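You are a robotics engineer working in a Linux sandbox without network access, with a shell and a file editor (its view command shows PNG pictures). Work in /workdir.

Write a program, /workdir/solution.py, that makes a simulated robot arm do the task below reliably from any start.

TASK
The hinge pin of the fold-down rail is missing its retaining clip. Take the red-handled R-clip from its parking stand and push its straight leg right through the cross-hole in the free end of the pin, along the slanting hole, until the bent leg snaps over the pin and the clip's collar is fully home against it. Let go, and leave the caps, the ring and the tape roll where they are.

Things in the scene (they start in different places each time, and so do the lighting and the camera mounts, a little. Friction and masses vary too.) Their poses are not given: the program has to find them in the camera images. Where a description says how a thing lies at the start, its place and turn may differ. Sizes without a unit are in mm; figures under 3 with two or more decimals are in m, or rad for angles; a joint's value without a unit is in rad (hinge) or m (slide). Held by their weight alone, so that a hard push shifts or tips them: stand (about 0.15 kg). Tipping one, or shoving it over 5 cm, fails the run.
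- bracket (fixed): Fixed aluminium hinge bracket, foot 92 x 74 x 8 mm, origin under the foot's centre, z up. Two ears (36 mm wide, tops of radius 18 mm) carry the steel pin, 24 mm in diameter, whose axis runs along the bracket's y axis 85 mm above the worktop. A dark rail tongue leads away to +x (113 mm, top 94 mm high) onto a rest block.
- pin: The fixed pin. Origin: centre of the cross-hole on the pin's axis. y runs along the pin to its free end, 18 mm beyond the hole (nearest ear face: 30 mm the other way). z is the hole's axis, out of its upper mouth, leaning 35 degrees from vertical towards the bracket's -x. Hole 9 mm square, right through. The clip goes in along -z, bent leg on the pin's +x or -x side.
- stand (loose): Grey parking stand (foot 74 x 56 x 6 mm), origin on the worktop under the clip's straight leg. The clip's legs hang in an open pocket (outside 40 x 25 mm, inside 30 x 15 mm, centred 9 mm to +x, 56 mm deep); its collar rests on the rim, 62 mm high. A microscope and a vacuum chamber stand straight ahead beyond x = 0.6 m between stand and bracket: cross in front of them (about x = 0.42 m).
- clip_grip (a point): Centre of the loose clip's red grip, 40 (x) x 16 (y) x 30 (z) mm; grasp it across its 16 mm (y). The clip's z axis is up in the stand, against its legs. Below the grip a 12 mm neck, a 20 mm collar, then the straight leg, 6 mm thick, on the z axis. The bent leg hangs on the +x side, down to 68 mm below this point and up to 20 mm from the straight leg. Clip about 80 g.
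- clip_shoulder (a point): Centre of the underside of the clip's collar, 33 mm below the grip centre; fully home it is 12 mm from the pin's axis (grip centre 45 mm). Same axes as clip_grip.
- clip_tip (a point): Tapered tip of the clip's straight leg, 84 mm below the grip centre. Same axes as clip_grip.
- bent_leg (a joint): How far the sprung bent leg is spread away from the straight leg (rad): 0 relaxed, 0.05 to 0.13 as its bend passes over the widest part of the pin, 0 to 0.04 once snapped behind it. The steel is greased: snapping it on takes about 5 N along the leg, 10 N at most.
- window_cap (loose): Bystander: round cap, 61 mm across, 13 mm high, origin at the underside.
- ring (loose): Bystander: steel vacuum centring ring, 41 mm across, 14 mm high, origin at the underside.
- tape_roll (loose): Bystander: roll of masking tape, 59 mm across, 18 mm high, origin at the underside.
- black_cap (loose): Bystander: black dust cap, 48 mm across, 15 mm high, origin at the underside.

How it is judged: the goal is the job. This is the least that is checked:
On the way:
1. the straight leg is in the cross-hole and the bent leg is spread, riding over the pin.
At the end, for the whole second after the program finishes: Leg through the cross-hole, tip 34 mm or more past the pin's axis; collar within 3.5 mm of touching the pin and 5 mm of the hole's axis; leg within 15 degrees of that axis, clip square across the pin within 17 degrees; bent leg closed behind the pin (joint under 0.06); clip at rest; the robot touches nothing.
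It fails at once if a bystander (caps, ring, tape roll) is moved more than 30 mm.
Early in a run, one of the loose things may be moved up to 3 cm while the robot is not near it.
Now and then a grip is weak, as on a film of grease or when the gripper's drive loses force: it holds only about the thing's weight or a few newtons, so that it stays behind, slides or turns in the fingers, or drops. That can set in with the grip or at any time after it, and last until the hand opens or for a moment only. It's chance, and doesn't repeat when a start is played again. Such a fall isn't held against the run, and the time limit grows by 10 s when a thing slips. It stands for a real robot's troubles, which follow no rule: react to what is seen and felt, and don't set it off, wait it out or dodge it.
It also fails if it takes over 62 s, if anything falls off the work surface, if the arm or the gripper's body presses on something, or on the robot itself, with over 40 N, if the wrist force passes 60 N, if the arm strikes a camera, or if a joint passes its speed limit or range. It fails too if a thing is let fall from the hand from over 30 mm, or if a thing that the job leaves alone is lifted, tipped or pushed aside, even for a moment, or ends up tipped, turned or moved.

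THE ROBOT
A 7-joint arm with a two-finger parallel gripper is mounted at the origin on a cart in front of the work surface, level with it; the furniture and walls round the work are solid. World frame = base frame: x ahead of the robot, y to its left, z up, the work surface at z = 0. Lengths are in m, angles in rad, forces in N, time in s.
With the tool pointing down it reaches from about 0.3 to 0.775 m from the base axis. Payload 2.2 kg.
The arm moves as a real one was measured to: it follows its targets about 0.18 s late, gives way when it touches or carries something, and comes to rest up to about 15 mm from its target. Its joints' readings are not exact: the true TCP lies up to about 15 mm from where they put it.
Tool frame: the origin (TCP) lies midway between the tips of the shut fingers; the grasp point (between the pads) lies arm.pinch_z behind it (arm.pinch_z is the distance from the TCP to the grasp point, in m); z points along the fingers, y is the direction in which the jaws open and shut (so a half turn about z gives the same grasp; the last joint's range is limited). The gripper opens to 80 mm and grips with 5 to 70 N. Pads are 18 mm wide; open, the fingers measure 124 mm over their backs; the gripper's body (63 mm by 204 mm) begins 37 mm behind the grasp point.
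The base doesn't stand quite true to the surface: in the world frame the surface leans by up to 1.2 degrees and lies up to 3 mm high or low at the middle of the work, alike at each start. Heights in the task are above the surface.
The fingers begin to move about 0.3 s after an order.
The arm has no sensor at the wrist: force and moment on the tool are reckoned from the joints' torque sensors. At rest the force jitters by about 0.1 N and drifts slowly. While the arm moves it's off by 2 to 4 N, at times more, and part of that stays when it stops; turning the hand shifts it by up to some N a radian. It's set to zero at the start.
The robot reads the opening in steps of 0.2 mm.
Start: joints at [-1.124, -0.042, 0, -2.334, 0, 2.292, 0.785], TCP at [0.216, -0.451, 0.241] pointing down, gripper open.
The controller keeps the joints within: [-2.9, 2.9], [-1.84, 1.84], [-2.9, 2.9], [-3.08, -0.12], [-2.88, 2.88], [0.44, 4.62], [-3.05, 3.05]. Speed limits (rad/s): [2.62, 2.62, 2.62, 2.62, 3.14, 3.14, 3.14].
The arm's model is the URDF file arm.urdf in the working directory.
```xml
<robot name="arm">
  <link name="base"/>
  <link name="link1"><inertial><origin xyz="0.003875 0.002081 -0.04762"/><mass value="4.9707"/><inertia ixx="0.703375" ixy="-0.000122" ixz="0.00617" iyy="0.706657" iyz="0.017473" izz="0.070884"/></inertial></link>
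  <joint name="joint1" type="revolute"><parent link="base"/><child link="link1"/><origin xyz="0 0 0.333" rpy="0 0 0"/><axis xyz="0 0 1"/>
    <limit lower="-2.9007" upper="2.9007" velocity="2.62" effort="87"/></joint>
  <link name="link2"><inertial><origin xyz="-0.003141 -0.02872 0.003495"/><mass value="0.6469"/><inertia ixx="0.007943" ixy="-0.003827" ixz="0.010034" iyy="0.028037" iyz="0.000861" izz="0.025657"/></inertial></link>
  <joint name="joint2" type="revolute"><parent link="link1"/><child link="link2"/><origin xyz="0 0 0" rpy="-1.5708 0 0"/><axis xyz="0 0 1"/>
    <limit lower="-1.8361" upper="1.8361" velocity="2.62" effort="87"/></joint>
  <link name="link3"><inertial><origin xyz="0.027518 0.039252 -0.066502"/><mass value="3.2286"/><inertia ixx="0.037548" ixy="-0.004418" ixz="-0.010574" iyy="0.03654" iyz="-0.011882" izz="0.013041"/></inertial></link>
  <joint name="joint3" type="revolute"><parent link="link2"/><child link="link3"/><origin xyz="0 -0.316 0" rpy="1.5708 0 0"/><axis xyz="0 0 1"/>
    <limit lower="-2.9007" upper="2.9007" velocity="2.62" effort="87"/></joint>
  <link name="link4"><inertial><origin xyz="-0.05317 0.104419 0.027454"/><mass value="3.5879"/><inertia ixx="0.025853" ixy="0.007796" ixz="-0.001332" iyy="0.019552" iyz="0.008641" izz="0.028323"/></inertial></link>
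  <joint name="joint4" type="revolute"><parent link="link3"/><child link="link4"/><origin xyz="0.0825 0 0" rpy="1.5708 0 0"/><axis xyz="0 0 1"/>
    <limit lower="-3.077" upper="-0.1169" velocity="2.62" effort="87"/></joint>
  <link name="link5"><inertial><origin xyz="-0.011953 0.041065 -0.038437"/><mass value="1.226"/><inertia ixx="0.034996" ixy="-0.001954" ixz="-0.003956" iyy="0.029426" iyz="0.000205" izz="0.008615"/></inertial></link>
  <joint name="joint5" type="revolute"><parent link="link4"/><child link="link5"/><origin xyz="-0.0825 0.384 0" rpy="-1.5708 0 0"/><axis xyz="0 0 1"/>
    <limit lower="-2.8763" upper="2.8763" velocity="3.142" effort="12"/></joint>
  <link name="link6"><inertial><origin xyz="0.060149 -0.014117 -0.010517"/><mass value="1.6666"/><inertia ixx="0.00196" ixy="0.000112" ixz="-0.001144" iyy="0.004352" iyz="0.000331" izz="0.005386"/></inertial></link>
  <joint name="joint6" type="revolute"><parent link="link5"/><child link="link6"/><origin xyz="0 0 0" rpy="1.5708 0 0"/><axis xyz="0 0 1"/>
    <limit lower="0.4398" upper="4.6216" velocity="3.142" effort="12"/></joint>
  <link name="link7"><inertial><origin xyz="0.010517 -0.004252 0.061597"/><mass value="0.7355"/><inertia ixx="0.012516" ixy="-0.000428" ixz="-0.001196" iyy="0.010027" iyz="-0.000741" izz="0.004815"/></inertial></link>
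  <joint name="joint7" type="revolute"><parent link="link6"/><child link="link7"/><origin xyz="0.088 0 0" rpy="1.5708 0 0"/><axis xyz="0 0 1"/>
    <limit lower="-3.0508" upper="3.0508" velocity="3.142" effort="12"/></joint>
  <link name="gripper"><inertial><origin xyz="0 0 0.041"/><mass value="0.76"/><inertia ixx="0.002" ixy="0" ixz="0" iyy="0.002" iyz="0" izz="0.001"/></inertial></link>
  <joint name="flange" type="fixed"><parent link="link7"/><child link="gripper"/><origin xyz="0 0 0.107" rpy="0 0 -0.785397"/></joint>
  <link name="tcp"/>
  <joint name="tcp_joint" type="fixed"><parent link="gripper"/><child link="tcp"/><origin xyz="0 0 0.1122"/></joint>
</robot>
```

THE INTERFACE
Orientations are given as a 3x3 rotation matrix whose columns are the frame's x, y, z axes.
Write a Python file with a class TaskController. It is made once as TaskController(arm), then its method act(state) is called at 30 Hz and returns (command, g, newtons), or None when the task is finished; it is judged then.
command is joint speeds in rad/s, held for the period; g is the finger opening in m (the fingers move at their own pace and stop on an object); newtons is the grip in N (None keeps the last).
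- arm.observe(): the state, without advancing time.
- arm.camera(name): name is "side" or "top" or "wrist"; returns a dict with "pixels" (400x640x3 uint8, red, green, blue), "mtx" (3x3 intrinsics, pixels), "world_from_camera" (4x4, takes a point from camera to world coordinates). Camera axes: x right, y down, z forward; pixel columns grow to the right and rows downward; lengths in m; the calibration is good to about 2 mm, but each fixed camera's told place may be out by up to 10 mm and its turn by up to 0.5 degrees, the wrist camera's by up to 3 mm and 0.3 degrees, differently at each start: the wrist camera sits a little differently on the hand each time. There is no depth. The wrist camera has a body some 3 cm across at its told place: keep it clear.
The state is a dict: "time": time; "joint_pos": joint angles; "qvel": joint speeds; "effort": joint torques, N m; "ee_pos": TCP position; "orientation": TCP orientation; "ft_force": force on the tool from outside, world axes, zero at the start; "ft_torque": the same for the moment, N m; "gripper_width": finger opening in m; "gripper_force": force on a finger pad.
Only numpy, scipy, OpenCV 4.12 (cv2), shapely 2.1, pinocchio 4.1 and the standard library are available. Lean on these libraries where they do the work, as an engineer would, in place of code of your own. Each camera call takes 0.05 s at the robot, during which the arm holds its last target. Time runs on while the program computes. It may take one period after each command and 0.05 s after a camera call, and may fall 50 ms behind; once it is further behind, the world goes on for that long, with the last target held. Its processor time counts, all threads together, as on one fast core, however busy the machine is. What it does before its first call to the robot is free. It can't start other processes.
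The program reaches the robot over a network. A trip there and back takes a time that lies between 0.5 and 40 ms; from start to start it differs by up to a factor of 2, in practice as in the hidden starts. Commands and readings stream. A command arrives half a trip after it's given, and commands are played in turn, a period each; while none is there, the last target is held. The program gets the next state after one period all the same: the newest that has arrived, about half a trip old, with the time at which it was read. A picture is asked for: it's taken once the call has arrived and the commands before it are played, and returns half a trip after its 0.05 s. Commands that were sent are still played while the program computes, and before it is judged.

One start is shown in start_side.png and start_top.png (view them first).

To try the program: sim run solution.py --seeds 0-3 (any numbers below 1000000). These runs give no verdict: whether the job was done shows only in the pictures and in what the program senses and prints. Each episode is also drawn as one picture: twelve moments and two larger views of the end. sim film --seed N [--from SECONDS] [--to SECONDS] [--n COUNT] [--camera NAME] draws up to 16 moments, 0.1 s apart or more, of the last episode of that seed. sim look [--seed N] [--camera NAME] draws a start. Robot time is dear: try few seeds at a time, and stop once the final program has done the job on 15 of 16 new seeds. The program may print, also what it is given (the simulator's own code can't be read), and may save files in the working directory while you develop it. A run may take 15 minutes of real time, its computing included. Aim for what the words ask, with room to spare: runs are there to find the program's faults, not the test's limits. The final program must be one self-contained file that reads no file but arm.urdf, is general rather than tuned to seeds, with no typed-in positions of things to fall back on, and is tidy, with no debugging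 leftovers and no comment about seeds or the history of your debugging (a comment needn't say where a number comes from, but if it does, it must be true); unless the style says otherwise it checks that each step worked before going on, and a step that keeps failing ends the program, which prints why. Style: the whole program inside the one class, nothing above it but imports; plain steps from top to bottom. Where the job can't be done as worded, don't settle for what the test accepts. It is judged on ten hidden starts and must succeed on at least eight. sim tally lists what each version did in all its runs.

View /workdir/start_side.png

View /workdir/start_top.png

```bash
cd /workdir; ls -la; sim --help; sim run --help; sim look --help; sim film --help; nproc; python3 -V
```

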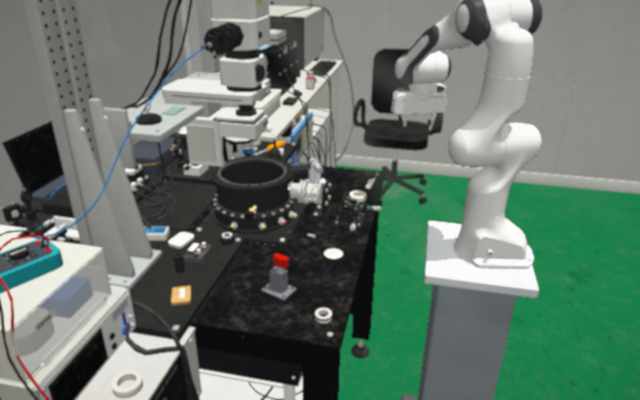

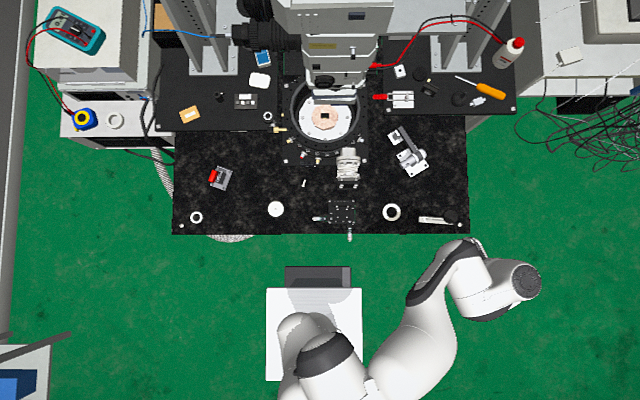

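```text
total 816
drwxr-xr-x  3 agent agent   4096 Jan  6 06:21 .
drwxr-xr-x 23 root  root    4096 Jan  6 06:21 ..
-rw-r--r--  1 agent agent   3568 Jan  1  1970 arm.urdf
drwxr-xr-x  2 agent agent   4096 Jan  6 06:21 pics
-rw-r--r--  1 agent agent 331715 Jan  1  1970 start_side.png
-rw-r--r--  1 agent agent 484308 Jan  1  1970 start_top.png
usage: sim [-h] {run,look,film,tally} ...

positional arguments:
  {run,look,film,tally}

options:
  -h, --help            show this help message and exit
usage: sim run [-h] [--seeds SEEDS] [--film] program

positional arguments:
  program

options:
  -h, --help     show this help message and exit
  --seeds SEEDS
  --film
usage: sim look [-h] [--seed SEED] [--camera CAMERA]

options:
  -h, --help       show this help message and exit
  --seed SEED
  --camera CAMERA
usage: sim film [-h] [--seed SEED] [--from START] [--to STOP] [--n N]
                [--camera CAMERA]

options:
  -h, --help       show this help message and exit
  --seed SEED
  --from START
  --to STOP
  --n N
  --camera CAMERA
4
Python 3.13.15
```

```bash
cd /workdir; for s in 0 1 2 3; do sim look --seed $s --camera top; done; sim look --seed 0 --camera wrist; sim look --seed 1; ls pics; python3 -c "import cv2,pinocchio,scipy,matplotlib"
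```

```text
picture: /workdir/pics/look_1.png
picture: /workdir/pics/look_2.png
picture: /workdir/pics/look_3.png
picture: /workdir/pics/look_4.png
picture: /workdir/pics/look_5.png
picture: /workdir/pics/look_6.png
look_1.png
look_2.png
look_3.png
look_4.png
look_5.png
look_6.png
Traceback (most recent call last):
  File "<string>", line 1, in <module>
    import cv2,pinocchio,scipy,matplotlib
ModuleNotFoundError: No module named 'matplotlib'
```

```bash
cd /workdir; python3 -c "
import cv2,numpy as np
ims=[cv2.imread(f'pics/look_{i}.png') for i in range(1,7)]
print([i.shape for i in ims])
cv2.imwrite('m.png',np.vstack([np.hstack([cv2.resize(i[80:260,150:490],None,fx=2.5,fy=2.5,interpolation=cv2.INTER_CUBIC) for i in ims[k:k+2]]) for k in (0,2)]))
"
```

View /workdir/m.png

View /workdir/pics/look_5.png

View /workdir/pics/look_6.png

```text
[(400, 640, 3), (400, 640, 3), (400, 640, 3), (400, 640, 3), (400, 640, 3), (400, 640, 3)]
```

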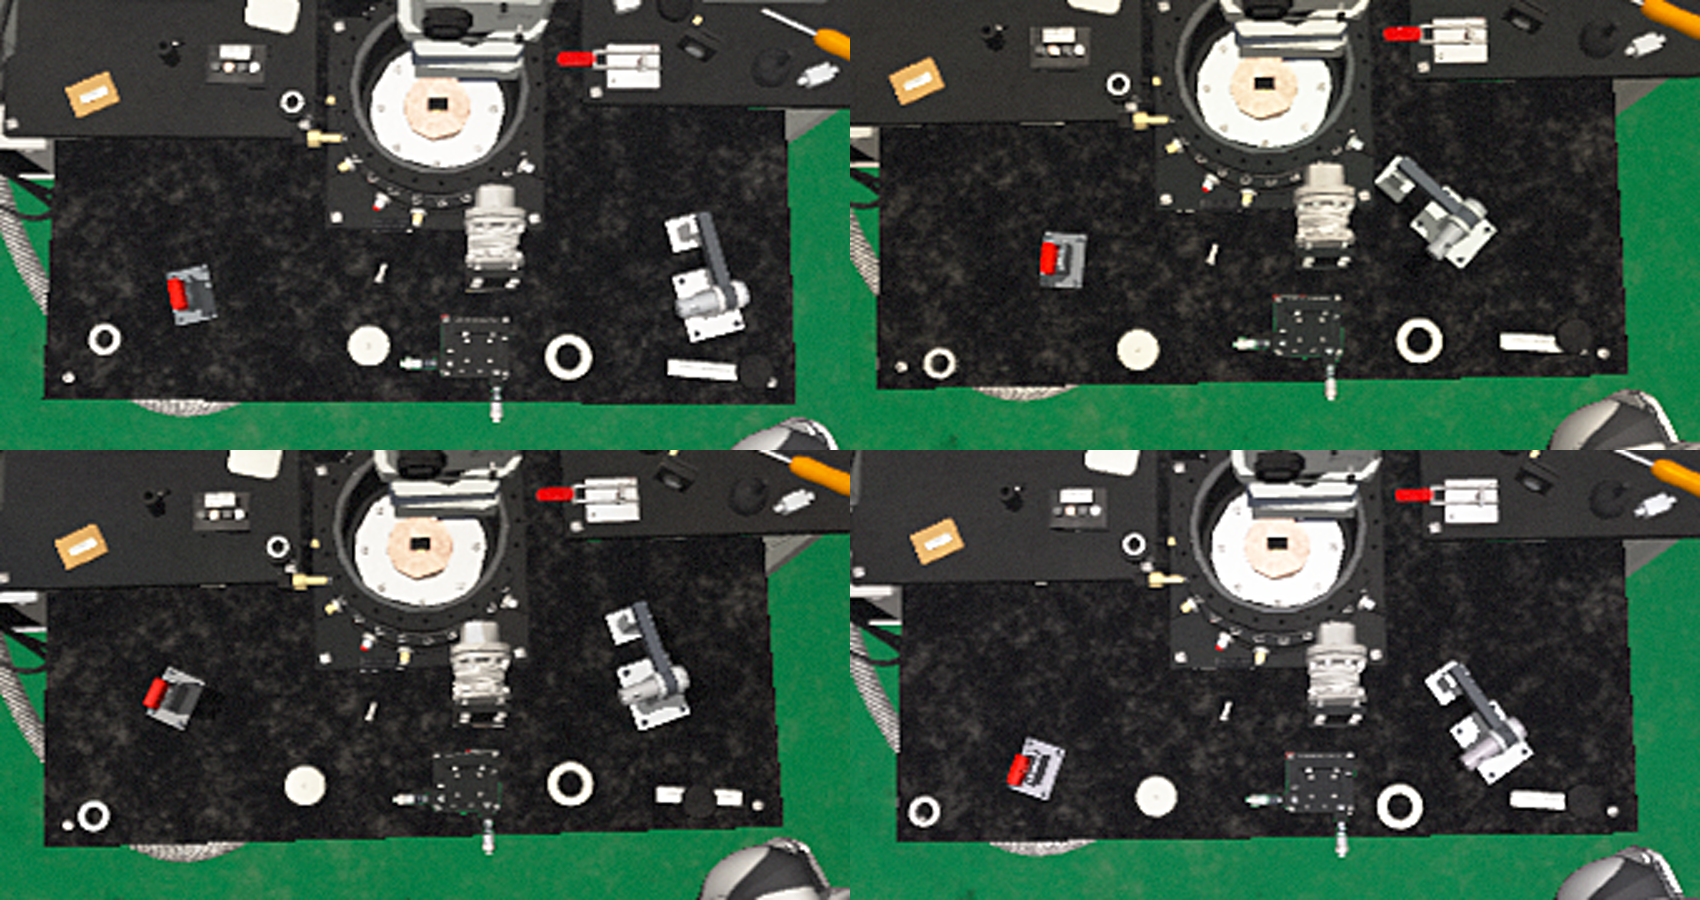

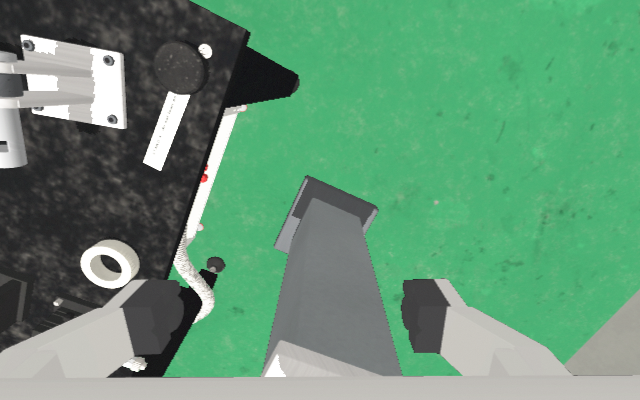

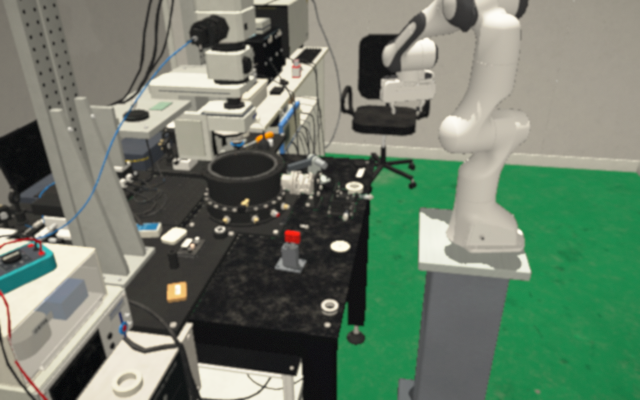

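```bash
cd /workdir; mkdir -p d; cat > probe0.py <<'E'
import numpy as np, pickle, os, time
class TaskController:
    def __init__(s,arm):
        s.arm=arm
        np.set_printoptions(precision=4,suppress=True)
        print([a for a in dir(arm) if not a.startswith('_')], arm.pinch_z)
        st=arm.observe(); print(st)
        out={}
        for n in ('top','side','wrist'):
            c=arm.camera(n); out[n]=c; print(n,c.keys(),c['mtx'],c['world_from_camera'])
        T=np.eye(4);T[:3,:3]=st['orientation'];T[:3,3]=st['ee_pos']
        print(np.linalg.inv(T)@c['world_from_camera'])
        out['st']=st
        pickle.dump(out,open(f'd/start_{int(time.time()*1000)}.pkl','wb'))
    def act(s,st): return None
E
sim run probe0.py --seeds 0-1; ls d pics
for s in $(seq 4 19); do sim look --seed $s --camera top; done
```

```text
seed 0: ran (1.46 s)
  peaks (forces smoothed over 0.04 s; joint_speed as a share of its limit): {'wrist_N': 0.07, 'joint_speed': 0.0}
  printed:
    ['PlanningError', 'camera', 'observe', 'pinch_z'] 0.0088
    {'time': 0.0, 'joint_pos': array([-1.1241, -0.0428,  0.0001, -2.3374, -0.    ,  2.2924,  0.7854]), 'qvel': array([-0.0024, -0.0006, -0.0022,  0.0005,  0.0013,  0.0038,  0.    ]), 'effort': array([ -0.2504, -27.0937,  -0.285 ,  20.8863,   0.4623,   2.3282,
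             0.021 ]), 'ee_pos': array([ 0.2155, -0.4498,  0.2404]), 'orientation': array([[ 0.4321, -0.9018, -0.0009],
           [-0.9018, -0.4321,  0.0019],
           [-0.0022,  0.    , -1.    ]]), 'ft_force': array([0., 0., 0.]), 'ft_torque': array([-0.0015, -0.001 , -0.0022]), 'gripper_force': 0.0, 'gripper_width': 0.080541}
    top dict_keys(['pixels', 'mtx', 'world_from_camera']) [[408.6762   0.     312.9204]
     [  0.     408.6762 193.3605]
     [  0.       0.       1.    ]] [[-0.0002 -0.9921  0.1257  0.3192]
     [-1.     -0.0006 -0.0065  0.0057]
     [ 0.0065 -0.1257 -0.992   1.3928]
     [ 0.      0.      0.      1.    ]]
    side dict_keys(['pixels', 'mtx', 'world_from_camera']) [[505.0829   0.     320.8996]
     [  0.     505.0829 196.9522]
     [  0.       0.       1.    ]] [[-0.9815 -0.0665  0.1793  0.1803]
     [-0.19    0.446  -0.8746  1.349 ]
     [-0.0218 -0.8925 -0.4504  0.7907]
     [ 0.      0.      0.      1.    ]]
    wrist dict_keys(['pixels', 'mtx', 'world_from_camera']) [[294.7286   0.     323.1419]
     [  0.     294.7286 196.4233]
     [  0.       0.       1.    ]] [[-0.9019 -0.4109 -0.1332  0.2329]
     [-0.432   0.8583  0.2769 -0.514 ]
     [ 0.0006  0.3072 -0.9516  0.3323]
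     [ 0.      0.      0.      1.    ]]
    [[-0.0001 -0.9523 -0.3052  0.0652]
     [ 1.     -0.0003  0.0005  0.0121]
     [-0.0005 -0.3052  0.9523 -0.092 ]
     [ 0.      0.      0.      1.    ]]
seed 1: ran (1.46 s)
  peaks (forces smoothed over 0.04 s; joint_speed as a share of its limit): {'wrist_N': 0.07, 'joint_speed': 0.0}
  printed:
    ['PlanningError', 'camera', 'observe', 'pinch_z'] 0.0088
    {'time': 0.0, 'joint_pos': array([-1.1241, -0.0428,  0.0001, -2.3374,  0.    ,  2.2924,  0.7854]), 'qvel': array([-0.0021,  0.0003,  0.0022,  0.0025,  0.0016,  0.002 ,  0.0007]), 'effort': array([ -0.2494, -27.0861,  -0.2814,  20.8954,   0.4691,   2.3311,
             0.0209]), 'ee_pos': array([ 0.2155, -0.4498,  0.2404]), 'orientation': array([[ 0.4321, -0.9018, -0.0009],
           [-0.9018, -0.4321,  0.0019],
           [-0.0021,  0.    , -1.    ]]), 'ft_force': array([0., 0., 0.]), 'ft_torque': array([ 0.0022, -0.0051,  0.0015]), 'gripper_force': 0.0, 'gripper_width': 0.080541}
    top dict_keys(['pixels', 'mtx', 'world_from_camera']) [[408.6762   0.     312.9204]
     [  0.     408.6762 193.3605]
     [  0.       0.       1.    ]] [[-0.0192 -0.9946  0.1016  0.3142]
     [-0.9998  0.0183 -0.0089 -0.0035]
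     [ 0.007  -0.1017 -0.9948  1.3851]
     [ 0.      0.      0.      1.    ]]
    side dict_keys(['pixels', 'mtx', 'world_from_camera']) [[505.0829   0.     320.8996]
     [  0.     505.0829 196.9522]
     [  0.       0.       1.    ]] [[-0.9845 -0.0656  0.1629  0.1977]
     [-0.1748  0.4576 -0.8718  1.3537]
     [-0.0174 -0.8867 -0.462   0.8145]
     [ 0.      0.      0.      1.    ]]
    wrist dict_keys(['pixels', 'mtx', 'world_from_camera']) [[294.7286   0.     323.1419]
     [  0.     294.7286 196.4233]
     [  0.       0.       1.    ]] [[-0.9019 -0.4109 -0.1332  0.2329]
     [-0.432   0.8583  0.2769 -0.514 ]
     [ 0.0006  0.3072 -0.9516  0.3323]
     [ 0.      0.      0.      1.    ]]
    [[-0.0001 -0.9523 -0.3052  0.0652]
     [ 1.     -0.0003  0.0005  0.0121]
     [-0.0005 -0.3052  0.9523 -0.092 ]
     [ 0.      0.      0.      1.    ]]
2 run
d:
start_1799216604839.pkl
start_1799216605036.pkl

pics:
look_1.png
look_2.png
look_3.png
look_4.png
look_5.png
look_6.png
picture: /workdir/pics/look_7.png
picture: /workdir/pics/look_8.png
picture: /workdir/pics/look_9.png
picture: /workdir/pics/look_10.png
picture: /workdir/pics/look_11.png
picture: /workdir/pics/look_12.png
picture: /workdir/pics/look_13.png
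picture: /workdir/pics/look_14.png
picture: /workdir/pics/look_15.png
picture: /workdir/pics/look_16.png
picture: /workdir/pics/look_17.png
picture: /workdir/pics/look_18.png
picture: /workdir/pics/look_19.png
picture: /workdir/pics/look_20.png
picture: /workdir/pics/look_21.png
picture: /workdir/pics/look_22.png
```

```bash
cd /workdir; python3 -c "
import cv2,numpy as np
ims=[cv2.imread(f'pics/look_{i}.png') for i in range(7,23)]
cv2.imwrite('m.png',np.vstack([np.hstack([cv2.resize(i[90:250,160:480],None,fx=1.5,fy=1.5,interpolation=cv2.INTER_CUBIC) for i in ims[k:k+4]]) for k in (0,4,8,12)]))
"
```

View /workdir/m.png

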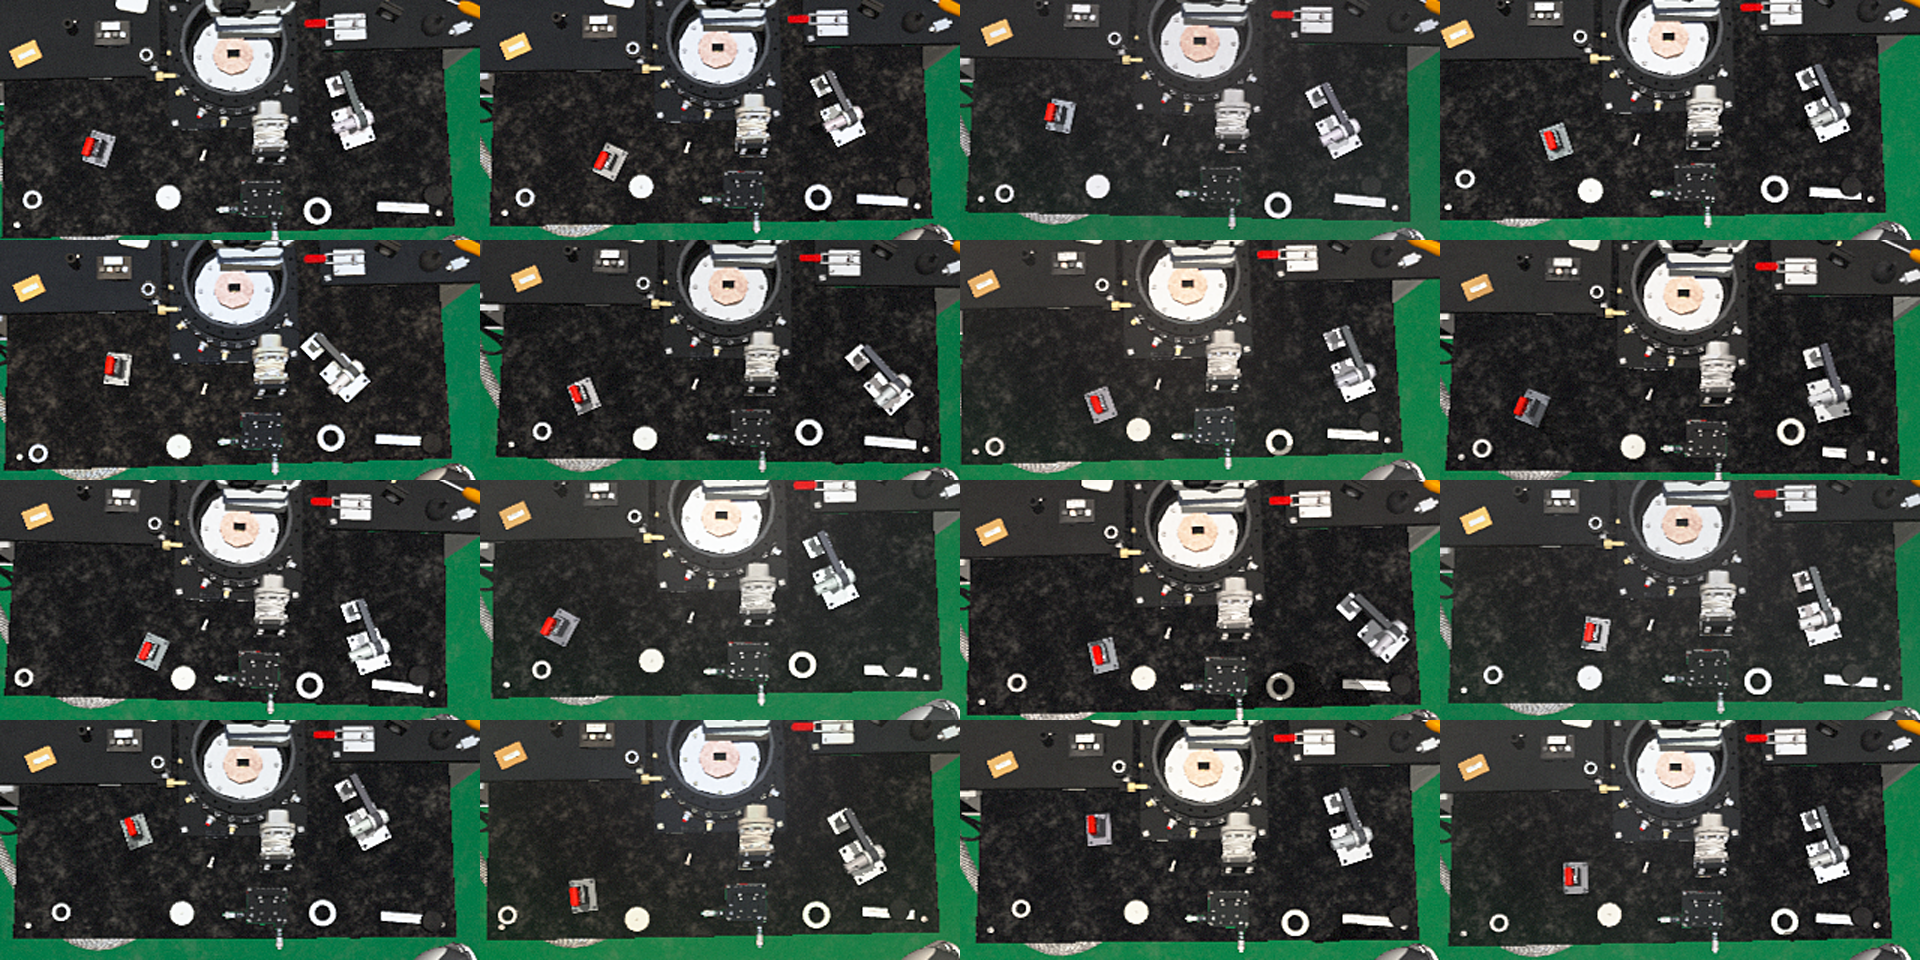

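```bash
cd /workdir; cat > base.txt <<'E'
import numpy as np, pickle, os, time, cv2
import pinocchio as pin
from scipy.spatial.transform import Rotation as Rot
class Base:
    def __init__(s,arm):
        s.arm=arm; np.set_printoptions(precision=4,suppress=True,linewidth=200)
        s.m=pin.buildModelFromUrdf('arm.urdf'); s.d=s.m.createData(); s.f=s.m.getFrameId('tcp')
        s.log=[]; s.pics=[]; s.g=0.08; s.N=40; s.gen=None
    def fk(s,q):
        pin.framesForwardKinematics(s.m,s.d,q); return s.d.oMf[s.f].homogeneous.copy()
    def ik(s,T,q):
        q=q.copy()
        for i in range(30):
            C=s.fk(q); e=np.r_[T[:3,3]-C[:3,3],pin.log3(T[:3,:3]@C[:3,:3].T)]
            if np.abs(e).max()<1e-6: break
            J=pin.computeFrameJacobian(s.m,s.d,q,s.f,pin.LOCAL_WORLD_ALIGNED)
            q+=J.T@np.linalg.solve(J@J.T+1e-5*np.eye(6),e)
        return q
    def step(s,q):
        v=(q-s.q)*30; s.q=q.copy(); yield v
    def wait(s,t):
        for i in range(int(t*30)): yield from s.step(s.q)
    def move(s,T,t):
        A=s.fk(s.q); w=pin.log3(T[:3,:3]@A[:3,:3].T); n=int(t*30)
        for i in range(1,n+1):
            u=i/n; u=u**3*(10-15*u+6*u*u); B=np.eye(4); B[:3,:3]=pin.exp3(w*u)@A[:3,:3]; B[:3,3]=A[:3,3]+u*(T[:3,3]-A[:3,3])
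            yield from s.step(s.ik(B,s.q))
    def snap(s,tag,n='wrist'):
        c=s.arm.camera(n); c['tag']=tag; c['st']=s.arm.observe(); s.pics.append(c); return c
    def pose(s,p,yaw,tilt=0):
        T=np.eye(4); T[:3,:3]=Rot.from_euler('ZYX',[yaw,-tilt,np.pi]).as_matrix(); T[:3,3]=p; return T
    def hit(s,c,uv,z):
        W=c['world_from_camera']; r=W[:3,:3]@np.linalg.solve(c['mtx'],[*uv,1]); return W[:3,3]+r*(z-W[2,3])/r[2]
    def act(s,st):
        s.st=st
        if s.gen is None: s.q=st['joint_pos'].copy(); s.gen=s.run()
        s.log.append((st,s.q.copy()))
        v=next(s.gen,None)
        if v is None:
            pickle.dump((s.log,s.pics),open(f'd/{s.name}.pkl','wb')); return None
        return v,s.g,s.N
E
cat base.txt > p1.py; cat >> p1.py <<'E'
class TaskController(Base):
    name='p1'
    def run(s):
        c=s.snap('top','top')
        b=s.hit(c,(435,202),0.008); k=s.hit(c,(221,197),0.1); print(b,k)
        yaw=np.radians(13); R=Rot.from_euler('z',yaw).as_matrix()
        hole=np.r_[b[:2],0]+R@[0,0.047,0.085]; ax=R@[-np.sin(.611),0,np.cos(.611)]
        yield from s.move(s.pose(hole+[-.02,0,.13],yaw),2); yield from s.wait(.7); s.snap('down')
        for d in (.15,.10,.05):
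            yield from s.move(s.pose(hole+ax*d,yaw,.611),1.3); yield from s.wait(.7); s.snap('tilt')
        yield from s.move(s.pose(hole+ax*.12-R[:,0]*.06,yaw,.611),1.3); yield from s.wait(.7); s.snap('tilt')
        # small steps
        for dv in ([.002,0,0],[.002,0,0],[0,.002,0],[0,.002,0],[0,0,.002],[0,0,.002],[-.002,-.002,-.002],[-.002,-.002,-.002]):
            T=s.fk(s.q); T[:3,3]+=dv
            yield from s.move(T,.2); yield from s.wait(.6)
        yield from s.move(s.pose([.42,-.1,.27],0),1.3)
        yield from s.move(s.pose([k[0]-.02,k[1],.24],0),2); yield from s.wait(.7); s.snap('stand')
        yield from s.move(s.pose([k[0],k[1],.16],0.2),1); yield from s.wait(.7); s.snap('stand')
        yield from s.move(s.pose([k[0],k[1]-.06,.16],1.2),1.5); yield from s.wait(.7); s.snap('stand')
        s.g=0;yield from s.wait(1.5); s.snap('shut')
E
sim run p1.py --seeds 0; cat > show.py <<'E'
import pickle,sys,cv2,numpy as np
log,pics=pickle.load(open(sys.argv[1],'rb'))
ims=[p['pixels'][...,::-1] for p in pics]
while len(ims)%3: ims.append(ims[0]*0)
cv2.imwrite('m.png',np.vstack([np.hstack(ims[i:i+3]) for i in range(0,len(ims),3)]))
E
python3 show.py d/p1.pkl
```

View /workdir/m.png

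```text
seed 0: ran (28.32 s)
  peaks (forces smoothed over 0.04 s; joint_speed as a share of its limit): {'wrist_N': 2.46, 'joint_speed': 0.77}
  printed:
    [ 0.4652 -0.42    0.008 ] [0.4712 0.2896 0.1   ]
seed 0 drawn, picture: /workdir/pics/film_3_0.png
1 run
```

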